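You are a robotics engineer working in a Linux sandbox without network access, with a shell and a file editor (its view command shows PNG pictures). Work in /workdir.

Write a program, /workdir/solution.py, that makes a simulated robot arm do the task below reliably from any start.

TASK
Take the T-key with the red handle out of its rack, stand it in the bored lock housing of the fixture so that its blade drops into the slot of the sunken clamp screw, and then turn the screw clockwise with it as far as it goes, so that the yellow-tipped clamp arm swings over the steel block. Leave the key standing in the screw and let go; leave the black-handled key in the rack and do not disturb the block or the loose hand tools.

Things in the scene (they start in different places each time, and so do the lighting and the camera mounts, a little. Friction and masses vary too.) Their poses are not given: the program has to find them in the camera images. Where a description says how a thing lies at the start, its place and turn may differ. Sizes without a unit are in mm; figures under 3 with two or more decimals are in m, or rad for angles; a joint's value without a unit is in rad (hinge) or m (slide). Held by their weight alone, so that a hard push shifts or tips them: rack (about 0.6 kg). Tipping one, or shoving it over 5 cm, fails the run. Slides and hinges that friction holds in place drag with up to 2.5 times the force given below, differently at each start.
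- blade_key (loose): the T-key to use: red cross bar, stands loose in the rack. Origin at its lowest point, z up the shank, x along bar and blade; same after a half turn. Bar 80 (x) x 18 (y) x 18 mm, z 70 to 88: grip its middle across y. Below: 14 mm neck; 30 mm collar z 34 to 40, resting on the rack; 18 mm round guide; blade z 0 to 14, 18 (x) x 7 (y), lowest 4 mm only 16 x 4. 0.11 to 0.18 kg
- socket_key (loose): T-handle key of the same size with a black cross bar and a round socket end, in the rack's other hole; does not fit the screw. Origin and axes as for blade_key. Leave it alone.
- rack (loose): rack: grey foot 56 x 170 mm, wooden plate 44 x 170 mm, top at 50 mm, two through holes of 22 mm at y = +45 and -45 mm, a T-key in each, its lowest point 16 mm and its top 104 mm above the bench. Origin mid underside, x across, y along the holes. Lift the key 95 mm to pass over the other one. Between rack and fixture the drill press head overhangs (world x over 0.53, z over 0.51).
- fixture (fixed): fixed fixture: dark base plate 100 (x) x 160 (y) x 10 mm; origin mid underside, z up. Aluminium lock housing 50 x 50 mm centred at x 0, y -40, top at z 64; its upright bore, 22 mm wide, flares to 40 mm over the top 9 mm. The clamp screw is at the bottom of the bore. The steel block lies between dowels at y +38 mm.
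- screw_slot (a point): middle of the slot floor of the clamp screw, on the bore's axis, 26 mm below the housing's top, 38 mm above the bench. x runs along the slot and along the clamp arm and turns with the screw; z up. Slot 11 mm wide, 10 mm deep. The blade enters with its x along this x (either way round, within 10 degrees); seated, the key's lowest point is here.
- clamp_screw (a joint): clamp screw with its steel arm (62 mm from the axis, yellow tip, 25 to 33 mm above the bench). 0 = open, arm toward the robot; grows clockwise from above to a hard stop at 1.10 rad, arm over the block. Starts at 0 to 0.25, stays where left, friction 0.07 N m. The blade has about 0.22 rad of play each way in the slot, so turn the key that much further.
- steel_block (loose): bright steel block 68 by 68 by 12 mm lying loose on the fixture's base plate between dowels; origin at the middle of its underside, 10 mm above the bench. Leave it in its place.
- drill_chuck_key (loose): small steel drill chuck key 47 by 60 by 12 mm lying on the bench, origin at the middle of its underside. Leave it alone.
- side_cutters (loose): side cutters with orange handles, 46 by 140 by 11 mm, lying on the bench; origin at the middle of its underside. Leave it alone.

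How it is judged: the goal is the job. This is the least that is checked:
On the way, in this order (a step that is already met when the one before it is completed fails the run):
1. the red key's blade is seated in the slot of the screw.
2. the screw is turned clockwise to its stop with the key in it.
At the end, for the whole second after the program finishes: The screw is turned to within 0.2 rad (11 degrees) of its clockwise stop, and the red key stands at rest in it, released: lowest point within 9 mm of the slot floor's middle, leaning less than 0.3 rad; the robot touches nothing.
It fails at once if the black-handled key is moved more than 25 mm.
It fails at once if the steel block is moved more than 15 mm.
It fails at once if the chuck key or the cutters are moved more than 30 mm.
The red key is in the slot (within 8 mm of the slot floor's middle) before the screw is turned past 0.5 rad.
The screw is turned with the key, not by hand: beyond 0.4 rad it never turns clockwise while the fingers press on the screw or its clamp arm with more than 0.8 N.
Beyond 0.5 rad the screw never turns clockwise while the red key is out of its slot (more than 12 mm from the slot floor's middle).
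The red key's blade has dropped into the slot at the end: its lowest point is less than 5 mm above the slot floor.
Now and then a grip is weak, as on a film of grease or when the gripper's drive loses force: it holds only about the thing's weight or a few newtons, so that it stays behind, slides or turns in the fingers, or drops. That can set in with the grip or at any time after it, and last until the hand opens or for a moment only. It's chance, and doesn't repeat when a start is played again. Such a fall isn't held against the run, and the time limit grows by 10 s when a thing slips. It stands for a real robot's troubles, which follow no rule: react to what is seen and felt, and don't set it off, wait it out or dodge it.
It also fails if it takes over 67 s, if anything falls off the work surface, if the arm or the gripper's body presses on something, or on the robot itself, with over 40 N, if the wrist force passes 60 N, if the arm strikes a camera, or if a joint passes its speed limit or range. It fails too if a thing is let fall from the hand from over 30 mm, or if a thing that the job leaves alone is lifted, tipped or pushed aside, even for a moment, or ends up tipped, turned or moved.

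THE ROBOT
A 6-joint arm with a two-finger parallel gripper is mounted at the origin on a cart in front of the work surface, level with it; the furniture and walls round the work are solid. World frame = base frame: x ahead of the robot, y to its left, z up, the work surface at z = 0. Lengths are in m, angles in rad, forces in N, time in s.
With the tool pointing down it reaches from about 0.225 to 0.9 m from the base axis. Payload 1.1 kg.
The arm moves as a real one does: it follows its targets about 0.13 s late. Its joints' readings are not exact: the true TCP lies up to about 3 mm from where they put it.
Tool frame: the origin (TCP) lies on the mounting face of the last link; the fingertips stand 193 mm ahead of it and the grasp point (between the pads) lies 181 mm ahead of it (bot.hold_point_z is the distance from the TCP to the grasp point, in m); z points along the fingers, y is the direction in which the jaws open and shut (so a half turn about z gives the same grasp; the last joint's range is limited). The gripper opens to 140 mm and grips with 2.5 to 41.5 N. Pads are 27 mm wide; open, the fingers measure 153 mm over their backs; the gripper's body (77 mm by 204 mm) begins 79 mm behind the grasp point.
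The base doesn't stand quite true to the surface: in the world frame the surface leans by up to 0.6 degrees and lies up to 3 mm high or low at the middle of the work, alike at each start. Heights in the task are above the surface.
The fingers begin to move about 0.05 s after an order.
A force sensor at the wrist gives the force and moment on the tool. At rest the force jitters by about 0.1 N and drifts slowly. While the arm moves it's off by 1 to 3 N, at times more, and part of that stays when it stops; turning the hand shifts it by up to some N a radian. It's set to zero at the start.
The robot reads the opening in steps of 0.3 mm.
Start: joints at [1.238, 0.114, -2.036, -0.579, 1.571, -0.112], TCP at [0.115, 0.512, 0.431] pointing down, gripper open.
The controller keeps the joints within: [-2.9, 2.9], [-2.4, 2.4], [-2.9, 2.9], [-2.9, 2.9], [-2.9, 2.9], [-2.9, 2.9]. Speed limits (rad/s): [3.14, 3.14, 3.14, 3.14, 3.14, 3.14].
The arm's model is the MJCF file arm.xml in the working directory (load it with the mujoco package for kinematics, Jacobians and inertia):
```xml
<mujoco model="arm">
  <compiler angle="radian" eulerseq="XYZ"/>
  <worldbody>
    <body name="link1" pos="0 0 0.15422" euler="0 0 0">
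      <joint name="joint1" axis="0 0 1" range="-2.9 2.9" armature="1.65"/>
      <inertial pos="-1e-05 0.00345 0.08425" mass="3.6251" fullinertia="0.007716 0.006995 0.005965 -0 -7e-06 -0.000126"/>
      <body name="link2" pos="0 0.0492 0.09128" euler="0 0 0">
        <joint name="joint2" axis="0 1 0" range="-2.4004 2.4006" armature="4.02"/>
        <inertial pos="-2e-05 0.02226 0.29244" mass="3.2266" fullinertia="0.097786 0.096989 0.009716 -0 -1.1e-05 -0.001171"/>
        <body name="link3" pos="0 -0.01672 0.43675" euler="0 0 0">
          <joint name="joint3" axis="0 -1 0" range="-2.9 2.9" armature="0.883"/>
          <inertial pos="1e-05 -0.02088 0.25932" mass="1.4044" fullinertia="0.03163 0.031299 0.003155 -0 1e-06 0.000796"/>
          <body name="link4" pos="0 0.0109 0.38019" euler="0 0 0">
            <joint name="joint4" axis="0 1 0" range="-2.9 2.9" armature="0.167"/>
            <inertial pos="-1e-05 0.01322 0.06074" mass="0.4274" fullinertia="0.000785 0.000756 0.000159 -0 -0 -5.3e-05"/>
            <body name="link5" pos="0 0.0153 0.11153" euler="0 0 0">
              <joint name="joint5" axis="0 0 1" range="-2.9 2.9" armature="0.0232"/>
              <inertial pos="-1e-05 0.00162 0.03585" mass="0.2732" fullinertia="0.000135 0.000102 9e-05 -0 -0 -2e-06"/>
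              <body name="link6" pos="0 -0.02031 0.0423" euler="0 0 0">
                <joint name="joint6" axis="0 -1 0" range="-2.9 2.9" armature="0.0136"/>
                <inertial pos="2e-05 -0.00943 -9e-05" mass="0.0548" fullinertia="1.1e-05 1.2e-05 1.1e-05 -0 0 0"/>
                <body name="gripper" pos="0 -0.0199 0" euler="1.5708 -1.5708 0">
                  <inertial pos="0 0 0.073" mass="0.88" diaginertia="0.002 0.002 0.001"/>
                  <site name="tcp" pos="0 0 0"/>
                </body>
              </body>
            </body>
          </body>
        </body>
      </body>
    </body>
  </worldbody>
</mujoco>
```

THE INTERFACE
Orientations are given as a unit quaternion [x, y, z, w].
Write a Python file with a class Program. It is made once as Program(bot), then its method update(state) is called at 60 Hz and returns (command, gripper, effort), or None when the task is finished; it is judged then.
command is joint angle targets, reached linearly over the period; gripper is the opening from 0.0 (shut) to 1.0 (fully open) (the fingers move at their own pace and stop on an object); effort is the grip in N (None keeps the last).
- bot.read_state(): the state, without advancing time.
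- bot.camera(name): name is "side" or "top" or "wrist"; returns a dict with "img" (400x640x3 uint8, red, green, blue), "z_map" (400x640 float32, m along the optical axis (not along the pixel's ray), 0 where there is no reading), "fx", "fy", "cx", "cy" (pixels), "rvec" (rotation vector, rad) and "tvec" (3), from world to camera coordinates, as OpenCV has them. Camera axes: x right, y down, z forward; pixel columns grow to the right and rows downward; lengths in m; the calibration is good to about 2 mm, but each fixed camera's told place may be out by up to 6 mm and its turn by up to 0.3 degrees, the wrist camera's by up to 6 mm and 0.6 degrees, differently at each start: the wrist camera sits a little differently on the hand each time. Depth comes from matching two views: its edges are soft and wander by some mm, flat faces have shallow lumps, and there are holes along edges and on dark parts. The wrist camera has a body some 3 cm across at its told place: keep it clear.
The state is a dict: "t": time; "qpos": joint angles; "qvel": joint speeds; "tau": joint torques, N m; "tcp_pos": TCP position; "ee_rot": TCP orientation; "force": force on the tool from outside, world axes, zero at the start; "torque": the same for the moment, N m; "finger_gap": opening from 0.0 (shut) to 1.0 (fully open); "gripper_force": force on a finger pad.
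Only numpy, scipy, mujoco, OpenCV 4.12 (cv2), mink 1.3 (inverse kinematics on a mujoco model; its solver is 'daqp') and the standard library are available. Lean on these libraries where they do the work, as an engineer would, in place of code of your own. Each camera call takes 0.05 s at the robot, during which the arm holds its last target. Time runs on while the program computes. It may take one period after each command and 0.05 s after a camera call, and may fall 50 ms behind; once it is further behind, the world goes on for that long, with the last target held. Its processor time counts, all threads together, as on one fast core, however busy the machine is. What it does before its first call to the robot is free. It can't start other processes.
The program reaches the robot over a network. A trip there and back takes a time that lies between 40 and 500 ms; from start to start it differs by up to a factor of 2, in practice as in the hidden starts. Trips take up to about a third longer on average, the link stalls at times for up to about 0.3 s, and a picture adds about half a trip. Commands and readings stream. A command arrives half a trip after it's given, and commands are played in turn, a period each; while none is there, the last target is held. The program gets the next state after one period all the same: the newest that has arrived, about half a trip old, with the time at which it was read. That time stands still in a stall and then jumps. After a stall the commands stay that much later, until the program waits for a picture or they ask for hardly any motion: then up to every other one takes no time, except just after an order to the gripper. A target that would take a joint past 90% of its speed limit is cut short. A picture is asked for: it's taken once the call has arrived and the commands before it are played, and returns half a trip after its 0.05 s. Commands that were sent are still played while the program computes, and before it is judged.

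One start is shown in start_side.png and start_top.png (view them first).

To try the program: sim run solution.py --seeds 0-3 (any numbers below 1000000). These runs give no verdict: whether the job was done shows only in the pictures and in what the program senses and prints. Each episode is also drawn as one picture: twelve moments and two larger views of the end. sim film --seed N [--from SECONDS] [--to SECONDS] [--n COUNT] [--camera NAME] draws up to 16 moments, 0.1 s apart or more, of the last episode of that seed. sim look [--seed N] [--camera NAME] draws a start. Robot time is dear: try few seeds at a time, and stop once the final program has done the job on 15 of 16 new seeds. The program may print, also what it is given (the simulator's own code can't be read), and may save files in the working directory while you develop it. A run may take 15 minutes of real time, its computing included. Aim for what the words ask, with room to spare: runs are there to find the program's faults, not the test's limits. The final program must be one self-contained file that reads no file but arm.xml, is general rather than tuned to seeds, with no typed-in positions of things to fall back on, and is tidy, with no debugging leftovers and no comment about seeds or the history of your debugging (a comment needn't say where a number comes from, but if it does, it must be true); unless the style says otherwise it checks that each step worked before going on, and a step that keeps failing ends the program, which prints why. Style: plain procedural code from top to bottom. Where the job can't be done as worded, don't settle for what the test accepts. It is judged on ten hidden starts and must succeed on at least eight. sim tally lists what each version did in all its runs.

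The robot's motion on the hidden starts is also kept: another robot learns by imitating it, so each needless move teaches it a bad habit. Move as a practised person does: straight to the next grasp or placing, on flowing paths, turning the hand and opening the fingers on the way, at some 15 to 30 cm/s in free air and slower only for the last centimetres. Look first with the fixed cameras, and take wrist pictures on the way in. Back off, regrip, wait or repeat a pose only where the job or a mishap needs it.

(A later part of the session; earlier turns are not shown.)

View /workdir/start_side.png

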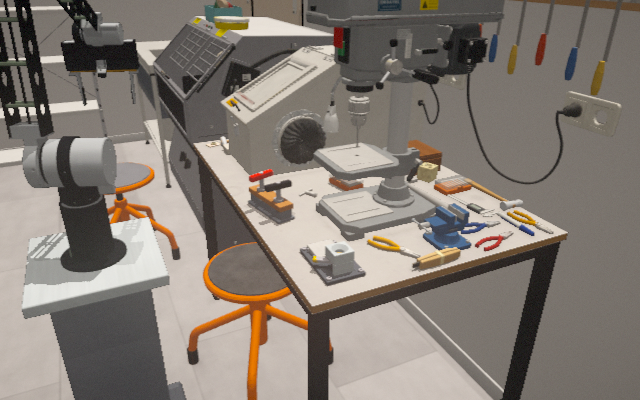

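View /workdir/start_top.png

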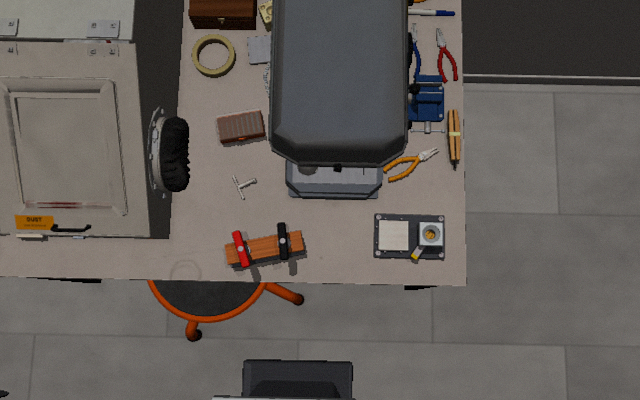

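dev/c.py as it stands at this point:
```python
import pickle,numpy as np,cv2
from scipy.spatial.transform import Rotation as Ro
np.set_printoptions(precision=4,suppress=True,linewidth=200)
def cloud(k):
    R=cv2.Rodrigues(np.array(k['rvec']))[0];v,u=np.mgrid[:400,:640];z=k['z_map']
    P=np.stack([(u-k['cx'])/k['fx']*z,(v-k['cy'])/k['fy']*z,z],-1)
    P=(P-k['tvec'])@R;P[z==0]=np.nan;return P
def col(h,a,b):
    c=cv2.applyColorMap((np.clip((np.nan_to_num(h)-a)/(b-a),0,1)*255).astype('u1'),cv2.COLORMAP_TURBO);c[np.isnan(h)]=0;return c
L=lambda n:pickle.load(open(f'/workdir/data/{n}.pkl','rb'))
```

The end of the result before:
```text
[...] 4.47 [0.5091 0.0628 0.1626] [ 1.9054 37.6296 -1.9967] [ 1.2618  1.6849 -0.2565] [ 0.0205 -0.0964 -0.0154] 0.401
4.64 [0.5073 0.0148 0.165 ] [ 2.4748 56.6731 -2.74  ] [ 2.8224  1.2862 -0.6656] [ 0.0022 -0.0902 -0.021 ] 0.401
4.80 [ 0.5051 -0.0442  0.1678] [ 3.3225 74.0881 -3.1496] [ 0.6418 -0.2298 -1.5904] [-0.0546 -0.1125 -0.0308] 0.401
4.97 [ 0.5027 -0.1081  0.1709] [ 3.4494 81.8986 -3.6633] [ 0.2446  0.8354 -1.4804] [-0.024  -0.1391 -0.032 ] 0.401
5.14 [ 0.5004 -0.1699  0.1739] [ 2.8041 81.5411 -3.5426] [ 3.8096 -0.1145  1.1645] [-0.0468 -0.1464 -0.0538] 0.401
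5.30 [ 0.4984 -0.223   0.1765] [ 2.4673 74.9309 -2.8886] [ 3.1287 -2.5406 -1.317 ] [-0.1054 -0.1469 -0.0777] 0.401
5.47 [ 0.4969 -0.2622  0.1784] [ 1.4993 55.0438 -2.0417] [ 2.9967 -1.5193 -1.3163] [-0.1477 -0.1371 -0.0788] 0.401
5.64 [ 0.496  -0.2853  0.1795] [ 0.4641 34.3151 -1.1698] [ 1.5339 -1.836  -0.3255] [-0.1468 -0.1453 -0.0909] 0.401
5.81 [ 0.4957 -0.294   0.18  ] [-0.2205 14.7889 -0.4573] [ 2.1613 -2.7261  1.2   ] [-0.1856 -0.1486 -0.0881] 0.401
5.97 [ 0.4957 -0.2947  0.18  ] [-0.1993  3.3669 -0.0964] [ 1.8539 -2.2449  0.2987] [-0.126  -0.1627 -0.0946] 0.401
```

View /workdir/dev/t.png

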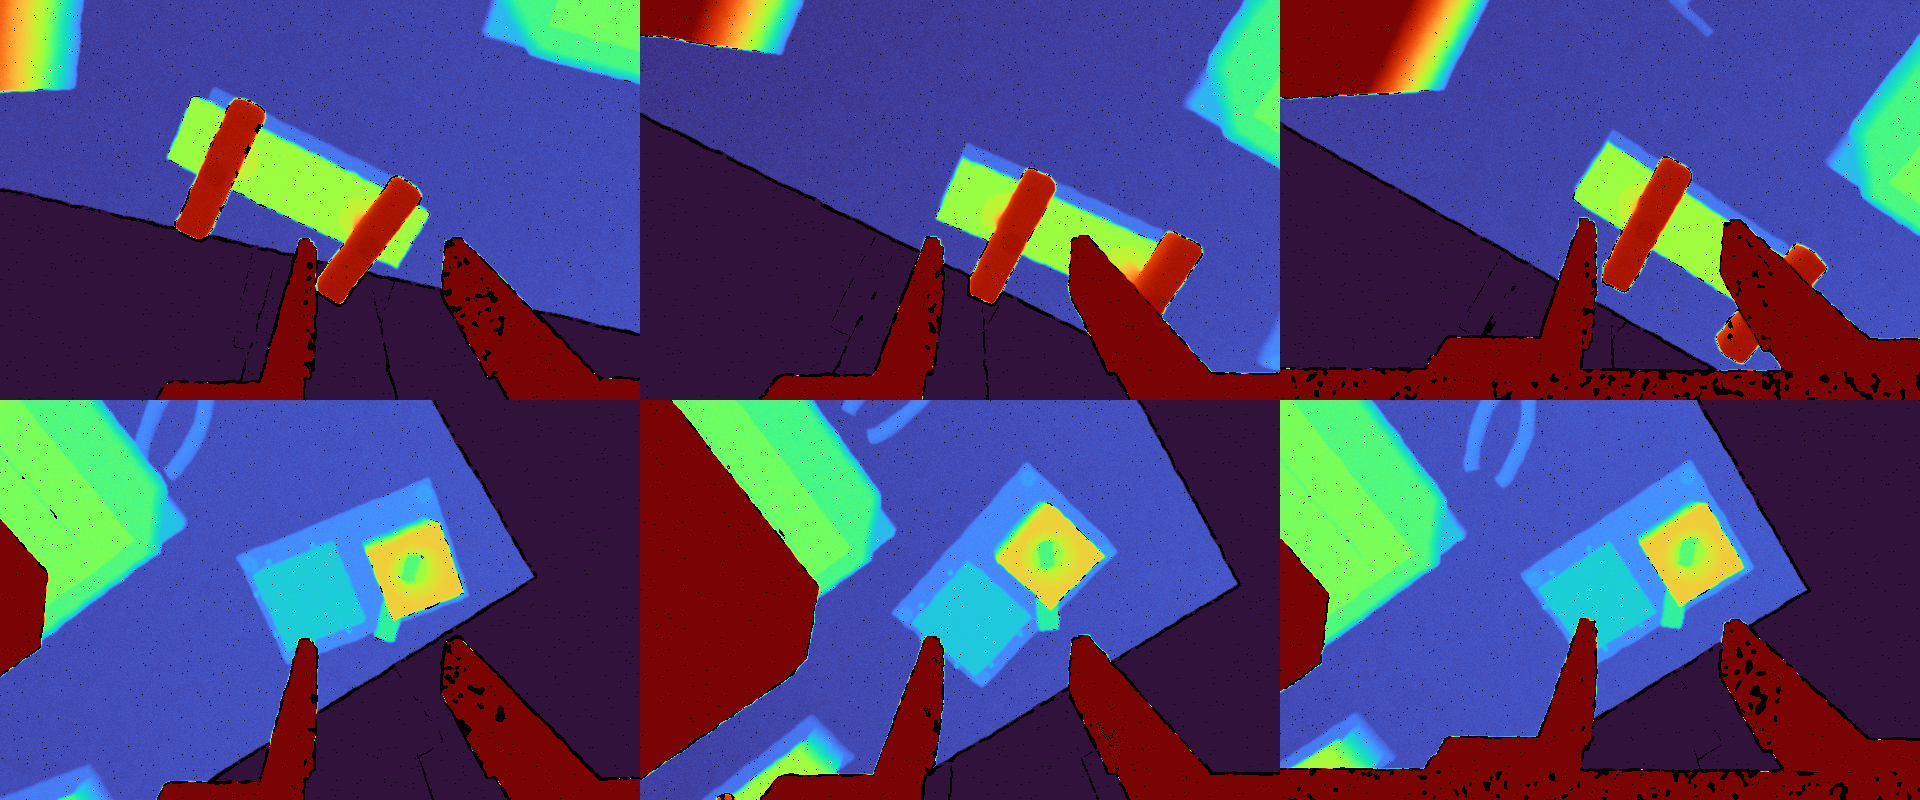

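```bash
cd /workdir; cat > solution.py <<'E'
"""Take the red T-key from its rack, seat it in the clamp screw and turn the screw to its stop.

The job (do_job, near the end) is a generator that yields one command per control period.
Frames are 4x4 matrices. The hand's frame is the tool frame moved to the grasp point; the key's
frame sits in the middle of its bar, x along the bar and z up the shank. A hand "pose" is the
vector [x, y, z, tilt about x, tilt about y, yaw], which can be interpolated linearly.
"""
from itertools import product
from types import SimpleNamespace

import cv2
import mink
import mujoco
import numpy as np
from numpy.linalg import inv, norm
from scipy.ndimage import convolve1d, map_coordinates
from scipy.optimize import least_squares
from scipy.spatial.transform import Rotation

# Robot
DT = 1 / 60
FULL_GAP = 0.140
FINGERTIP = 0.012           # ahead of the grasp point
PAD_HALF_WIDTH = 0.013
PAD_THICKNESS = 0.0012
PAD_BACK, PAD_FRONT = -0.0471, 0.0101   # the black face of a pad, along the hand's z

# Key
BAR_HALF = np.array([0.040, 0.009, 0.009])
BAR_ROUNDING = 0.005
KEY_LENGTH = 0.079          # middle of the bar to the lowest point
SHANK = [(0.009, 0.039, 0.007), (0.039, 0.045, 0.015), (0.045, 0.065, 0.009)]  # from, to, radius
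RACKED_BAR_HEIGHT = 0.095

# Fixture (heights above the bench)
PLATE_TOP, BLOCK_TOP, ARM_TOP, SLOT_FLOOR, HOUSING_TOP = 0.010, 0.022, 0.033, 0.038, 0.064
BRASS_HEIGHT = 0.0515       # midway between the screw's head and the throat it is seen through
TIP_RADIUS = 0.0565         # bore's axis to the middle of the yellow tip
SCREW_TRAVEL = 1.10
BLADE_PLAY = 0.22
OVERHANG_X = 0.53

# Handling
FAST, NEAR, CAREFUL = 0.28, 0.12, 0.04  # m/s
TURN_RATE, CREEP_RATE = 1.1, 0.25       # rad/s
GRIP_FORCE = 22.0           # turns the screw, yet lets a blocked key slide before the wrist overloads
CARRY_HEIGHT = RACKED_BAR_HEIGHT + 0.112
STOP_TORQUE = 0.33
ATTEMPTS = 5
UP = np.array([0.0, 0.0, 1.0])


class Mishap(Exception):
    """A step went wrong in a way that letting go and looking again can mend."""


class Failure(Exception):
    """The job can't go on."""


# ---------------------------------------------------------------- geometry

def frame(rotation, position):
    result = np.eye(4)
    result[:3, :3], result[:3, 3] = rotation, position
    return result


def apply(transform, points):
    return points @ transform[:3, :3].T + transform[:3, 3]


def turn(rotvec):
    return Rotation.from_rotvec(rotvec).as_matrix()


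def unit(vectors):
    return vectors / norm(vectors, axis=-1, keepdims=True)


def wrap(angle, period=2 * np.pi):
    return (angle + period / 2) % period - period / 2


def heading(vector):
    return np.arctan2(vector[1], vector[0])


def key_frame(middle, along, up):
    x = unit(along)
    y = unit(np.cross(up, x))
    return frame(np.column_stack([x, y, np.cross(x, y)]), middle)


def hand_frame(pose):
    return frame(turn([pose[3], pose[4], 0]) @ turn(pose[5] * UP) @ np.diag([1, -1, -1]), pose[:3])


def hand_pose(hand):
    """The pose of a hand frame, with the yaw that keeps the last joint nearest its middle."""
    back = -hand[:3, 2]
    axis = np.cross(UP, back)
    tilt = axis * np.arctan2(norm(axis), back[2]) / max(norm(axis), 1e-9)
    outward = heading(hand[:3, 3])
    yaw = outward + wrap(heading(turn(-tilt) @ hand[:3, 0]) - outward)
    return np.r_[hand[:3, 3], tilt[:2], yaw]


def shifted(pose, offset):
    return pose + np.r_[offset, 0, 0, 0]


def box_distance(points, half):
    beyond = np.abs(points) - half
    return norm(np.maximum(beyond, 0), axis=-1) + np.minimum(beyond.max(axis=-1), 0)


def shank_distance(points):
    radius = norm(points[:, :2], axis=1)
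    return np.min([box_distance(np.c_[radius, points[:, 2] + (a + b) / 2], [r, (b - a) / 2])
                   for a, b, r in SHANK], axis=0)


def thin_out(items, count):
    return items[::max(1, len(items) // count)]


# ---------------------------------------------------------------- cameras

def take_picture(robot, name):
    """A picture with a world point per pixel (NaN where there is no depth)."""
    shot = robot.bot.camera(name)
    view = SimpleNamespace(
        rgb=shot["img"], hsv=cv2.cvtColor(shot["img"], cv2.COLOR_RGB2HSV),
        depth=np.where(shot["z_map"] > 0, shot["z_map"], np.nan),
        focal=np.array([shot["fx"], shot["fy"]]), centre=np.array([shot["cx"], shot["cy"]]),
        camera=inv(frame(turn(np.ravel(shot["rvec"])), np.ravel(shot["tvec"]))))
    if name == "wrist" and robot.true_mount is not None:
        view.hand = view.camera @ inv(robot.told_mount)
        view.camera = view.hand @ robot.true_mount
    rows, columns = view.depth.shape
    x = ((np.arange(columns) - shot["cx"]) / shot["fx"]).astype(np.float32)
    y = ((np.arange(rows) - shot["cy"]) / shot["fy"]).astype(np.float32)
    view.xyz = cv2.transform(cv2.merge([x * view.depth, y[:, None] * view.depth, view.depth]),
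                             view.camera[:3])
    return view


def project(view, points, camera=None):
    seen = apply(inv(view.camera if camera is None else camera), points)
    return seen[..., :2] / seen[..., 2:] * view.focal + view.centre


def point_at_height(view, pixel, z):
    ray = view.camera[:3, :3] @ np.r_[(pixel - view.centre) / view.focal, 1]
    return view.camera[:3, 3] + ray * (z - view.camera[2, 3]) / ray[2]


def points_of(view, where):
    points = view.xyz[where].reshape(-1, 3)
    return points[np.isfinite(points[:, 2])].astype(float)


def sample(image, pixels, order=1):
    return map_coordinates(image, [pixels[..., 1], pixels[..., 0]], order=order, mode="nearest")


def calibrate_wrist_camera(robot):
    """Find how the camera really sits on the hand from the outlines of the open, black pads."""
    view = take_picture(robot, "wrist")
    told = inv(measured_hand(robot)) @ view.camera
    grey = cv2.GaussianBlur(view.rgb.mean(axis=2, dtype=np.float32), (0, 0), 0.8)

    w, edges = PAD_HALF_WIDTH, []
    for side in (1, -1):
        face = side * measured_gap(robot) / 2
        base = face + side * PAD_THICKNESS
        edges += [edge[::side] for edge in (
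            [(w, face, PAD_FRONT), (-w, face, PAD_FRONT)], [(-w, face, PAD_FRONT), (-w, face, PAD_BACK)],
            [(-w, base, PAD_BACK), (w, base, PAD_BACK)], [(w, base, PAD_BACK), (w, base, PAD_FRONT)])]
    points = np.array([np.linspace(a, b, 24)[2:-2] for a, b in edges])
    pixels = project(view, points, told)
    along = unit(pixels[:, -1] - pixels[:, 0])
    outward = np.repeat(along[:, ::-1] * [-1, 1], points.shape[1], axis=0)
    points = points.reshape(-1, 3)

    def mount(error):
        return frame(turn(error[3:]) @ told[:3, :3], told[:3, 3] + error[:3])

    # Coarse: the shift that makes the outline darker inside than outside.
    steps = np.linspace(-0.008, 0.008, 13)
    shifts = np.array(list(product(steps, steps, np.linspace(-0.006, 0.006, 5))))
    pixels = project(view, points - shifts[:, None], told)
    ratio = (sample(grey, pixels + 3 * outward, 0) + 10) / (sample(grey, pixels - 3 * outward, 0) + 10)
    error = np.r_[shifts[np.clip(np.log(ratio), -0.5, 0.5).mean(axis=1).argmax()], 0, 0, 0]

    # Fine: pull the outline onto the steepest rise in brightness across it.
    spread = np.repeat([0.004, 0.006], 3)
    for reach in (6, 3, 3):
        pixels = project(view, points, mount(error))
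        offsets = np.arange(-reach, reach + 0.1, 0.25)
        across = pixels + offsets[:, None, None] * outward
        rise = sample(grey, across + outward) - sample(grey, across - outward)
        weight = np.maximum(rise - 0.6 * rise.max(axis=0), 1e-9)
        found = pixels + outward * (offsets @ weight / weight.sum(axis=0))[:, None]
        usable = (rise.max(axis=0) > 8) & (pixels + 4 < grey.shape[::-1]).all(axis=1)

        def misfit(error):
            return ((project(view, points, mount(error)) - found) * outward).sum(axis=1)[usable]

        error = least_squares(lambda e: np.r_[misfit(e), e / spread], error,
                              loss="soft_l1", f_scale=0.5, x_scale=spread, ftol=1e-4).x
    if (np.abs(misfit(error)) < 1).sum() < 0.35 * len(points):
        raise Failure("the wrist camera does not see the finger pads")
    robot.told_mount, robot.true_mount = told, mount(error)


# ---------------------------------------------------------------- finding the fixture

def yellow_spots(view):
    """Centre pixel and world position of each patch the size of the screw's head or the arm's tip."""
    mask = cv2.inRange(view.hsv, (13, 100, 35), (38, 255, 255))
    mask = cv2.morphologyEx(mask, cv2.MORPH_CLOSE, np.ones((3, 3), np.uint8))
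    spots = []
    for contour in cv2.findContours(mask, cv2.RETR_EXTERNAL, cv2.CHAIN_APPROX_NONE)[0]:
        moments = cv2.moments(cv2.convexHull(contour))
        points = points_of(view, (contour[:, 0, 1], contour[:, 0, 0]))
        if moments["m00"] < 6 or len(points) < 4:
            continue
        position = np.median(points, axis=0)
        pixel_size = apply(inv(view.camera), position)[2] / view.focal[0]
        area = moments["m00"] * pixel_size ** 2
        if 40e-6 < area < 600e-6:
            pixel = np.array([moments["m10"], moments["m01"]]) / moments["m00"]
            spots.append(SimpleNamespace(pixel=pixel, position=position, area=area))
    return sorted(spots, key=lambda spot: -spot.area)


def find_arm_heading(view, slot):
    """The direction from the bore to the yellow tip, or None if the tip is hidden."""
    z = slot[2] - SLOT_FLOOR + ARM_TOP
    for spot in yellow_spots(view):
        arm = point_at_height(view, spot.pixel, z) - slot
        if abs(norm(arm[:2]) - TIP_RADIUS) < 0.008 and abs(spot.position[2] - z) < 0.025:
            return heading(arm)
    return None


def find_stop_heading(points, arm):
    """The direction from the bore to the block, from points given relative to the bore's foot."""
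    points = thin_out(points[(norm(points[:, :2], axis=1) < 0.14) & (np.abs(points[:, 2]) < 0.028)], 2500)
    headings = arm - SCREW_TRAVEL + np.arange(-0.2, 0.7, 0.01)
    cos, sin = np.cos(headings)[:, None], np.sin(headings)[:, None]
    x = np.abs(points[:, 0] * sin - points[:, 1] * cos)
    y = points[:, 0] * cos + points[:, 1] * sin - 0.040
    height = np.where((x < 0.034) & (np.abs(y - 0.038) < 0.034), BLOCK_TOP,
                      PLATE_TOP * ((x < 0.050) & (np.abs(y) < 0.080)))
    return headings[np.minimum(np.abs(height - points[:, 2]), 0.01).sum(axis=1).argmin()]


def find_fixture(view):
    """Brass sunk in a flat top with a yellow tip beside it: the slot floor and the arm's headings."""
    cloud = points_of(view, np.s_[::2, ::2])
    for spot in yellow_spots(view):
        if abs(spot.position[2] - BRASS_HEIGHT) > 0.02:
            continue
        offset = cloud - point_at_height(view, spot.pixel, spot.position[2])
        radius = np.hypot(offset[:, 0], offset[:, 1])
        rim = cloud[(np.abs(radius - 0.022) < 0.002) & (np.abs(offset[:, 2] - 0.016) < 0.012)]
        if len(rim) < 10:
            continue
        bench = np.median(rim[:, 2]) - HOUSING_TOP
        foot = np.r_[point_at_height(view, spot.pixel, bench + BRASS_HEIGHT)[:2], bench]
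        slot = foot + SLOT_FLOOR * UP
        arm = find_arm_heading(view, slot)
        if arm is not None:
            return SimpleNamespace(slot=slot, arm=arm, stop=find_stop_heading(cloud - foot, arm))
    return None


# ---------------------------------------------------------------- finding the key

def find_red_bar(view, plausible):
    """The largest red patch that is shaped like the bar and lies at a plausible place, or None."""
    red = (cv2.inRange(view.hsv, (0, 125, 35), (5, 255, 255))
           | cv2.inRange(view.hsv, (171, 125, 35), (180, 255, 255)))
    red = cv2.medianBlur(red, 3)
    _, labels, stats, _ = cv2.connectedComponentsWithStats(cv2.dilate(red, np.ones((9, 9), np.uint8)))
    for label in 1 + np.argsort(-stats[1:, cv2.CC_STAT_AREA])[:10]:
        mask = (labels == label) & (red > 0)
        points = points_of(view, mask)
        if len(points) < 30:
            continue
        points = points[norm(points - np.median(points, axis=0), axis=1) < 0.07]
        if len(points) < 30 or not plausible(np.median(points, axis=0)):
            continue
        along = np.linalg.eigh(np.cov(points.T))[1][:, -1]
        middle = np.median(points, axis=0)
        low, high = np.percentile((points - middle) @ along, [1, 99])
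        if 0.025 < high - low < 0.10:
            middle += along * (low + high) / 2 + 0.007 * unit(middle - view.camera[:3, 3])
            return SimpleNamespace(mask=mask.astype(np.uint8), middle=middle, along=along)
    return None


def fit_key(view, bar, guess, free):
    """Refine a key frame against the bar's outline and the depth points.

    free lists what may change, in the key's own axes: 0-2 shifts, 3-5 turns. The shank's points
    are used only for the turn about the bar, which the bar itself hardly shows.
    """
    contours = cv2.findContours(bar.mask, cv2.RETR_EXTERNAL, cv2.CHAIN_APPROX_NONE)[0]
    outline = thin_out(np.vstack(contours)[:, 0], 100)
    on_bar = thin_out(points_of(view, cv2.erode(bar.mask, np.ones((9, 9), np.uint8)) > 0), 150)
    on_shank = np.empty((0, 3))
    if 3 in free:
        cloud = points_of(view, np.s_[::2, ::2])
        cloud = cloud[(norm(cloud - guess[:3, 3], axis=1) < KEY_LENGTH) & (cloud[:, 2] > 0.012)]
        on_shank = thin_out(cloud[shank_distance(apply(inv(guess), cloud)) < 0.004], 150)
    core = BAR_HALF - BAR_ROUNDING
    ball = unit(np.array([p for p in product(range(-2, 3), repeat=3) if max(np.abs(p)) == 2], float))
    skin = np.vstack([signs * core + BAR_ROUNDING * ball[(ball * signs >= 0).all(axis=1)]
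                      for signs in product((-1, 1), repeat=3)])

    def moved(values):
        change = np.zeros(6)
        change[free] = values
        return guess @ frame(turn(change[3:] / 30), change[:3] / 1000)

    def misfit(values):
        key = moved(values)
        pixels = project(view, apply(key, skin))
        hull = pixels[cv2.convexHull(pixels.astype(np.float32), returnPoints=False)[:, 0]]
        normals = unit((np.roll(hull, -1, axis=0) - hull)[:, ::-1] * [1, -1])
        outside = (outline @ normals.T - (hull * normals).sum(axis=1)).max(axis=1) + 0.5
        # An outline well inside the model is the edge of something in front of the bar.
        outside = np.where(outside > 0, outside, -np.sqrt(0.25 * np.log1p(4 * outside ** 2)))
        to_key = inv(key)
        return np.r_[outside, 1000 * (box_distance(apply(to_key, on_bar), core) - BAR_ROUNDING),
                     1000 * shank_distance(apply(to_key, on_shank))]

    return moved(least_squares(misfit, np.zeros(len(free)), loss="soft_l1", ftol=1e-3, max_nfev=30).x)


def aim_shank(view, key, angles):
    """Swing the key about its bar to where the depth shows a shank; also say how well it fits."""
    reach = np.linspace(0.016, 0.064, 13)
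    keys = [key @ frame(turn([angle, 0, 0]), 0) for angle in angles]
    axes = np.array([k[:3, 3] - reach[:, None] * k[:3, 2] for k in keys])
    behind = sample(view.depth, project(view, axes), 0) - (apply(inv(view.camera), axes)[..., 2] - 0.009)
    behind = np.nan_to_num(behind, nan=-1.0)
    scores = (np.maximum(1 - np.abs(behind) / 0.008, 0) - (behind > 0.010)
              - 2 * (axes[..., 2] < 0.003)).mean(axis=1)
    return keys[scores.argmax()], scores.max()


def measure_loose_key(view, bar):
    """The frame of a key that stands, leans or lies in the wrist camera's view."""
    key = fit_key(view, bar, key_frame(bar.middle, bar.along, UP), [0, 1, 2, 4, 5])
    swung, score = aim_shank(view, key, np.arange(-2.2, 2.2, 0.04))
    if key[2, 3] < RACKED_BAR_HEIGHT - 0.012 or (score > 0.5 and swung[2, 2] < 0.94):
        return fit_key(view, bar, swung, [0, 1, 2, 3, 4, 5])
    if abs(key[2, 0]) < 0.05:
        return frame(turn(heading(key[:3, 0]) * UP), key[:3, 3])
    return key


def measure_grip(view, grip):
    """Where the hand really holds the key, which may have slid or turned between the pads."""
    bar = find_red_bar(view, lambda p: norm(p - view.hand[:3, 3]) < 0.06)
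    if bar is None:
        raise Mishap("the key is no longer in the hand")
    key = view.hand @ inv(grip)
    if holds_bar_ends(grip):
        key = fit_key(view, bar, key, [1, 2])
        key = fit_key(view, bar, aim_shank(view, key, np.arange(-0.6, 0.6, 0.02))[0], [1, 2, 3])
    else:
        key = fit_key(view, bar, key, [0, 2, 4])
    return inv(key) @ view.hand


def is_seated(key, fixture):
    shank = key[:3, 3] - fixture.slot
    return abs(norm(shank) - KEY_LENGTH) < 0.0045 and unit(shank)[2] > np.cos(0.35)


# ---------------------------------------------------------------- moving

def measured_hand(robot):
    rotation = Rotation.from_quat(robot.state["ee_rot"]).as_matrix()
    return frame(rotation, robot.state["tcp_pos"] + robot.bot.hold_point_z * rotation[:, 2])


def measured_gap(robot):
    return robot.state["finger_gap"] * FULL_GAP


def solve_joints(robot, arm, pose, iterations=2):
    """Move the model `arm` to a nearby hand pose and return its joint angles."""
    tcp = hand_frame(pose) @ frame(np.eye(3), -robot.bot.hold_point_z * UP)
    robot.tcp_task.set_target(mink.SE3.from_matrix(tcp))
    for _ in range(iterations):
        arm.integrate_inplace(mink.solve_ik(arm, [robot.tcp_task], 1.0, "daqp", 1e-6, limits=robot.limits), 1.0)
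    return arm.q.copy()


def command(robot, pose):
    robot.step, robot.pose = pose - robot.pose, pose
    return solve_joints(robot, robot.arm, pose), robot.gap / FULL_GAP, GRIP_FORCE


def smooth_path(points, durations, blend):
    """Sample a polyline once a period, with its start, corners and end eased over `blend` seconds."""
    times = np.r_[0, np.cumsum(np.maximum(durations, DT))]
    half = round(blend / DT / 2)
    ticks = np.arange(1 - half, np.ceil(times[-1] / DT) + half) * DT
    line = np.column_stack([np.interp(ticks, times, column) for column in np.transpose(points)])
    window = np.hanning(2 * half + 1)
    return convolve1d(line, window / window.sum(), axis=0, mode="nearest")


def glide(robot, legs, blend=0.5, force_limit=18.0, grip=None):
    """Flow through (pose, speed) legs. Returns False if something was in the way.

    With `grip` given, it watches that the key stays between the fingers.
    """
    poses = np.array([robot.pose] + [pose for pose, _ in legs])
    durations = [max(norm(step[:3]) / speed, norm(step[3:]) / TURN_RATE)
                 for step, (_, speed) in zip(np.diff(poses, axis=0), legs)]
    force_before = robot.force
    for pose in smooth_path(poses, durations, blend):
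        yield command(robot, pose)
        if norm(robot.force - force_before) > force_limit:
            for retreat in np.linspace(pose, hand_pose(measured_hand(robot)), 5)[1:]:
                yield command(robot, retreat)
            return False
        if grip is not None and measured_gap(robot) < grip_width(grip) - 0.006:
            for share in np.linspace(1, 0, 10)[:, None] * robot.step:
                yield command(robot, robot.pose + share)
            raise Mishap("the key slipped out of the fingers")
    return True


def wait_for(robot, condition, timeout):
    for _ in range(round(timeout / DT)):
        if condition():
            return True
        yield command(robot, robot.pose)
    return False


# ---------------------------------------------------------------- choosing a grip
# A grip is the hand's frame in the key's frame.

def holds_bar_ends(grip):
    return abs(grip[0, 1]) > 0.7


def grip_width(grip):
    return 2 * BAR_HALF[0 if holds_bar_ends(grip) else 1]


def pose_over_slot(fixture, grip, yaw, height):
    """The hand pose that has the key upright on the bore's axis, `height` above the slot floor."""
    return hand_pose(frame(turn(yaw * UP), fixture.slot + (KEY_LENGTH + height) * UP) @ grip)


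def entry_yaw(fixture, grip):
    """Of the key's two ways into the slot, the one that suits the hand."""
    def awkwardness(yaw):
        pose = pose_over_slot(fixture, grip, yaw, 0)
        if holds_bar_ends(grip):
            return -hand_frame(pose)[0, 2]      # leaning toward the drill press
        return abs(pose[5] - heading(pose))
    return min((fixture.arm, fixture.arm + np.pi), key=awkwardness)


def top_grip(key):
    """Across the middle of the bar, with the wrist camera on the side away from the robot."""
    side = 1 if key[:2, 0] @ key[:2, 3] > 0 else -1
    return frame(np.diag([side, -side, -1]), -0.002 * UP)


# ---------------------------------------------------------------- the steps

def hover_over(robot, bar):
    """Go to where the wrist camera has the bar in full view, just short of grasping it."""
    outward = heading(bar.middle)
    yaw = outward + wrap(heading(bar.along) - outward, np.pi)
    pose = np.r_[bar.middle[:2], max(bar.middle[2], RACKED_BAR_HEIGHT) + 0.06, 0, 0, yaw]
    robot.gap = 0.06
    if not (yield from glide(robot, [(pose, FAST)])):
        raise Failure("the hand met something on its way to the key")


def grasp(robot, key, grip):
    pose = hand_pose(key @ grip)
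    lined_up = shifted(pose, -0.025 * hand_frame(pose)[:3, 2])
    if not (yield from glide(robot, [(lined_up, FAST * 0.6), (pose, NEAR)], blend=0.35, force_limit=10)):
        raise Mishap("the fingers met something on their way round the key")
    robot.gap = 0.0
    firm = yield from wait_for(robot, lambda: robot.state["gripper_force"] > 0.7 * GRIP_FORCE
                               and abs(measured_gap(robot) - grip_width(grip)) < 0.003, 1.2)
    if not firm:
        raise Mishap("the fingers got no firm hold of the key")


def carry_to_fixture(robot, fixture, grip):
    """Lift the key, pass in front of the drill press and come in with the bore in the camera's view."""
    lifted = shifted(robot.pose, (CARRY_HEIGHT - robot.pose[2]) * UP)
    look = pose_over_slot(fixture, grip, entry_yaw(fixture, grip), 0.060)
    look = shifted(look, -0.035 * hand_frame(look)[:3, 1])
    legs = [(lifted, FAST * 0.75)]
    if norm(look[:2] - lifted[:2]) > 0.15:
        for share in (0.3, 0.7):
            passing = lifted + share * (look - lifted)
            passing[0], passing[2] = min(passing[0], OVERHANG_X - BAR_HALF[0]), CARRY_HEIGHT
            legs.append((passing, FAST))
    if not (yield from glide(robot, legs + [(look, FAST)], grip=grip)):
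        raise Failure("the key met something on its way to the fixture")


def insert(robot, fixture, grip):
    """Look at the bore and the held key, and lower the blade into the slot. Returns the grip as seen."""
    look = robot.pose
    for _ in range(3):
        view = take_picture(robot, "wrist")
        seen = find_fixture(view)
        if seen is not None:
            vars(fixture).update(vars(seen))
        grip = measure_grip(view, grip)
        if seen is None:
            print("the bore is not in view")
            look = shifted(look, 0.01 * UP - 0.015 * hand_frame(look)[:3, :2].sum(axis=1))
        else:
            yaw = entry_yaw(fixture, grip)
            legs = [(pose_over_slot(fixture, grip, yaw, height), speed)
                    for height, speed in ((0.040, FAST * 0.6), (0.020, NEAR * 0.7), (0.001, CAREFUL))]
            if (yield from glide(robot, legs, blend=0.35, force_limit=10, grip=grip)):
                return grip
            print("the blade did not enter the slot")
            yield from glide(robot, [(shifted(robot.pose, 0.03 * UP), NEAR)], force_limit=np.inf, grip=grip)
        yield from glide(robot, [(look, NEAR)], grip=grip)
    raise Failure("the key could not be seated in the screw")


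def turn_to_stop(robot, fixture, grip):
    """Turn briskly to just short of where the stop should be, then creep on until it is felt."""
    start = heading((hand_frame(robot.pose) @ inv(grip))[:3, 0])
    to_stop = wrap(start - fixture.arm, np.pi) + wrap(fixture.arm - fixture.stop) + BLADE_PLAY
    brisk, creep = max(to_stop - 0.07, 0.0), 0.30
    lean = robot.pose - pose_over_slot(fixture, grip, start, 0.001)
    torque_before = robot.torque
    angles = smooth_path([[0], [brisk], [brisk + creep]], [brisk / TURN_RATE, creep / CREEP_RATE], 0.35)
    for tick, angle in enumerate(angles[:, 0]):
        upright = pose_over_slot(fixture, grip, start - angle, 0.001)
        yield command(robot, upright + lean * max(1 - tick * DT / 0.4, 0))
        if robot.torque - torque_before > STOP_TORQUE:
            return
        if abs(measured_gap(robot) - grip_width(grip)) > 0.004:
            raise Mishap("the key twisted in the fingers")
    raise Mishap("the screw's stop was not felt")


def let_go(robot):
    """Open the hand and draw it up and back, to where the camera sees the key and the clamp arm."""
    robot.gap = min(max(measured_gap(robot) + 0.03, 0.06), FULL_GAP)
    if not (yield from wait_for(robot, lambda: measured_gap(robot) > robot.gap - 0.022, 1.5)):
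        raise Failure("the fingers do not open")
    hand = hand_frame(robot.pose)
    clear = shifted(robot.pose, -0.045 * hand[:3, 2])
    away = shifted(clear, 0.035 * UP + 0.06 * hand[:3, 1])
    yield from glide(robot, [(clear, FAST * 0.75), (away, FAST * 0.75)], blend=0.4, force_limit=np.inf)


def do_job(robot):
    robot.arm.update(robot.state["qpos"])
    robot.pose = hand_pose(measured_hand(robot))

    top = take_picture(robot, "top")
    bar = find_red_bar(top, lambda p: abs(p[2] - RACKED_BAR_HEIGHT) < 0.025)
    fixture = find_fixture(top)
    if bar is None or fixture is None:
        raise Failure("the top camera does not show the red key and the fixture")
    calibrate_wrist_camera(robot)
    yield from hover_over(robot, bar)

    for attempt in range(ATTEMPTS + 1):
        view = take_picture(robot, "wrist")
        bar = find_red_bar(view, lambda p: norm(p[:2] - robot.pose[:2]) < 0.2)
        if bar is None:
            raise Failure("lost")
        key = measure_loose_key(view, bar)
        if key[2, 2] < 0.8:
            raise Failure("lying")
        seated = is_seated(key, fixture)
        if seated:
            arm = find_arm_heading(view, fixture.slot)
            print("arm", arm, fixture, key[:3, 3] - fixture.slot, heading(key[:3, 0]))
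            return
        try:
            grip = top_grip(key)
            yield from grasp(robot, key, grip)
            if not seated:
                yield from carry_to_fixture(robot, fixture, grip)
                grip = yield from insert(robot, fixture, grip)
            yield from turn_to_stop(robot, fixture, grip)
        except Mishap as mishap:
            print(mishap)
        yield from let_go(robot)


class Program:
    def __init__(self, bot):
        model = mujoco.MjModel.from_xml_path("arm.xml")
        self.robot = SimpleNamespace(
            bot=bot, state=None, arm=mink.Configuration(model), limits=[mink.ConfigurationLimit(model)],
            tcp_task=mink.FrameTask("tcp", "site", position_cost=1.0, orientation_cost=1.0),
            pose=None, step=np.zeros(6), gap=FULL_GAP, force=np.zeros(3), torque=0.0,
            told_mount=None, true_mount=None)
        self.job = do_job(self.robot)

    def update(self, state):
        robot = self.robot
        robot.state = state
        robot.force = robot.force + 0.4 * (state["force"] - robot.force)
        robot.torque = robot.torque + 0.4 * (state["torque"][2] - robot.torque)
        try:
            return next(self.job, None)
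        except Failure as failure:
            print(f"Giving up: {failure}")
            return None
E
cat > dev/t1.py <<'E'
from c import *
import sys,time;sys.path.insert(0,'.')
import solution as S
class B:
    hold_point_z=.1813
    def camera(s,n):return s.k
def tm(f,*a):
    t=time.process_time();r=f(*a);print('   %s %.0fms'%(f.__name__,1e3*(time.process_time()-t)),end='');return r
def setup(d):
    b=B();r=S.Program(b).robot;r.state=d['st'];b.k=d['wrist'];tm(S.calibrate_wrist_camera,r);return b,r
if __name__=='__main__':
  for n in ['s%d'%i for i in range(8)]+['v0','v1','v5']:
    d=L(n);b,r=setup(d);print(n,(r.true_mount-r.told_mount)[:3,3])
    b.k=d['top'];v=tm(S.take_picture,r,'top');f=tm(S.find_fixture,v);bar=tm(S.find_red_bar,v,lambda p:abs(p[2]-.095)<.025)
    print('\n',f.slot,'%.3f %.3f'%(f.arm,f.arm-f.stop),bar.middle,bar.along)
    if n[0]=='v':
        for R in(.004,.005,.006,.007,.008):
          S.BAR_ROUNDING=R
          b.k=d['key'];v=S.take_picture(r,'wrist');ls=S.least_squares
          def l2(*a,**k):
              o=ls(*a,**k);print(' cost %.1f'%o.cost,o.nfev,end='');return o
          S.least_squares=l2;bar=S.find_red_bar(v,lambda p:True);k=tm(S.fit_key,v,bar,S.key_frame(bar.middle,bar.along,S.UP),[0,1,2,4,5]);S.least_squares=ls;print(' ',R,k[:3,3],k[:3,0],S.aim_shank(v,k,np.arange(-2.2,2.2,.04))[1])
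        for m in['f0','f2','f3']:
            b.k=d[m];f=tm(S.find_fixture,S.take_picture(r,'wrist'));print(f.slot,'%.3f %.3f'%(f.arm,f.arm-f.stop))
E
OMP_NUM_THREADS=1 OPENBLAS_NUM_THREADS=1 python dev/t1.py
```

```text
   calibrate_wrist_camera 28mss0 [ 0.0016 -0.0022  0.001 ]
   take_picture 2ms   find_fixture 9ms   find_red_bar 3ms
 [ 0.4824 -0.3206  0.0448] 2.289 0.950 [0.4667 0.0566 0.097 ] [-0.9366  0.3485 -0.0358]
   calibrate_wrist_camera 24mss1 [0.0008 0.004  0.0003]
   take_picture 4ms   find_fixture 14ms   find_red_bar 2ms
 [ 0.5219 -0.2774  0.0362] 2.669 0.860 [0.4713 0.0942 0.0931] [-0.9965 -0.0334 -0.0761]
   calibrate_wrist_camera 23mss2 [ 0.0028 -0.0001 -0.0014]
   take_picture 2ms   find_fixture 9ms   find_red_bar 2ms
 [ 0.4925 -0.3265  0.0391] 2.496 1.070 [0.4605 0.0359 0.0951] [-0.9951  0.0797 -0.058 ]
   calibrate_wrist_camera 21mss3 [-0.002  -0.0003  0.0018]
   take_picture 1ms   find_fixture 11ms   find_red_bar 2ms
 [ 0.4682 -0.3405  0.044 ] 2.445 0.920 [0.4989 0.0853 0.0947] [-0.9947 -0.1025  0.0055]
   calibrate_wrist_camera 21mss4 [-0.0027  0.0005 -0.0052]
   take_picture 2ms   find_fixture 10ms   find_red_bar 2ms
 [ 0.5236 -0.3421  0.0341] 2.476 1.050 [0.4948 0.0881 0.0872] [-0.991   0.0575 -0.1207]
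   calibrate_wrist_camera 20mss5 [-0.0055 -0.0012 -0.003 ]
   take_picture 2ms   find_fixture 8ms   find_red_bar 3ms
 [ 0.4959 -0.3367  0.0303] 2.422 0.870 [0.509  0.1151 0.084 ] [-0.9941 -0.103   0.0346]
   calibrate_wrist_camera 20mss6 [-0.0013 -0.0016  0.0037]
   take_picture 1ms   find_fixture 9ms   find_red_bar 3ms
 [ 0.4989 -0.3392  0.0408] 2.491 0.980 [ 0.4963 -0.0058  0.0942] [-0.9618 -0.2384  0.1347]
   calibrate_wrist_camera 22mss7 [-0.0019  0.0025  0.0005]
   take_picture 2ms   find_fixture 8ms   find_red_bar 2ms
 [ 0.4822 -0.3328  0.0371] 2.409 0.980 [0.4838 0.0703 0.0926] [-0.9968  0.0638 -0.049 ]
   calibrate_wrist_camera 24msv0 [ 0.0017 -0.0022  0.001 ]
   take_picture 2ms   find_fixture 9ms   find_red_bar 3ms
 [ 0.4824 -0.3206  0.0448] 2.289 0.950 [0.4667 0.0566 0.097 ] [-0.9366  0.3485 -0.0358]
 cost 37.5 5   fit_key 8ms  0.004 [0.4586 0.0569 0.0943] [-0.9391  0.3437  0.0058] 0.3656321160775934
 cost 37.6 6   fit_key 9ms  0.005 [0.4586 0.057  0.0945] [-0.9387  0.3446  0.0073] 0.3531769797426598
 cost 70.5 7   fit_key 10ms  0.006 [0.4587 0.057  0.0947] [-0.9382  0.346   0.0094] 0.37602720532991485
 cost 128.4 5   fit_key 7ms  0.007 [0.4588 0.0571 0.095 ] [-0.9379  0.3468  0.0114] 0.4132933737432708
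 cost 199.4 5   fit_key 7ms  0.008 [0.459  0.0572 0.0952] [-0.938   0.3464  0.0139] 0.42671778687879613
   find_fixture 8ms[ 0.4787 -0.321   0.0397] 2.286 0.920
   find_fixture 8ms[ 0.479  -0.3212  0.0399] 2.295 0.930
   find_fixture 8ms[ 0.479  -0.321   0.0398] 2.302 0.950
   calibrate_wrist_camera 23msv1 [0.0007 0.0039 0.0003]
   take_picture 2ms   find_fixture 13ms   find_red_bar 3ms
 [ 0.5219 -0.2774  0.0362] 2.669 0.860 [0.4713 0.0942 0.0931] [-0.9965 -0.0334 -0.0761]
 cost 33.8 6   fit_key 9ms  0.004 [0.4713 0.086  0.0935] [-0.9983 -0.0587 -0.0028] 0.34317972576394584
 cost 37.7 9   fit_key 12ms  0.005 [0.4714 0.086  0.0937] [-0.9984 -0.0567 -0.0007] 0.30330855844863785
 cost 72.8 7   fit_key 10ms  0.006 [0.4714 0.0861 0.094 ] [-0.9985 -0.0553  0.0016] 0.30590522468726894
 cost 131.6 4   fit_key 6ms  0.007 [0.4716 0.0862 0.0942] [-0.9984 -0.0557  0.0028] 0.3052030493552232
 cost 204.1 6   fit_key 9ms  0.008 [0.4718 0.0864 0.0945] [-0.9985 -0.0553  0.0043] 0.35160792055994616
   find_fixture 8ms[ 0.5241 -0.2839  0.0389] 2.664 0.830
   find_fixture 8ms[ 0.5241 -0.2839  0.039 ] 2.671 0.850
   find_fixture 8ms[ 0.5239 -0.2832  0.039 ] 2.671 0.870
   calibrate_wrist_camera 21msv5 [-0.0055 -0.0012 -0.003 ]
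   take_picture 2ms   find_fixture 9ms   find_red_bar 3ms
 [ 0.4959 -0.3367  0.0303] 2.422 0.870 [0.509  0.1151 0.084 ] [-0.9941 -0.103   0.0346]
 cost 37.5 8   fit_key 12ms  0.004 [0.5023 0.1128 0.0942] [-0.9941 -0.1088  0.0034] 0.3633195130695387
 cost 35.9 7   fit_key 10ms  0.005 [0.5024 0.1128 0.0943] [-0.9942 -0.1072  0.0047] 0.36069771075034396
 cost 61.1 8   fit_key 10ms  0.006 [0.5024 0.1129 0.0946] [-0.9943 -0.1063  0.0073] 0.36461915395322986
 cost 110.0 7   fit_key 10ms  0.007 [0.5024 0.1129 0.0948] [-0.9944 -0.1054  0.0096] 0.3694610282602974
 cost 174.5 5   fit_key 8ms  0.008 [0.5026 0.1131 0.0951] [-0.9944 -0.1054  0.0117] 0.3716447368751663
   find_fixture 8ms[ 0.4958 -0.3347  0.04  ] 2.422 0.840
   find_fixture 7ms[ 0.4959 -0.3347  0.0402] 2.432 0.860
   find_fixture 8ms[ 0.4955 -0.3343  0.04  ] 2.439 0.880
```

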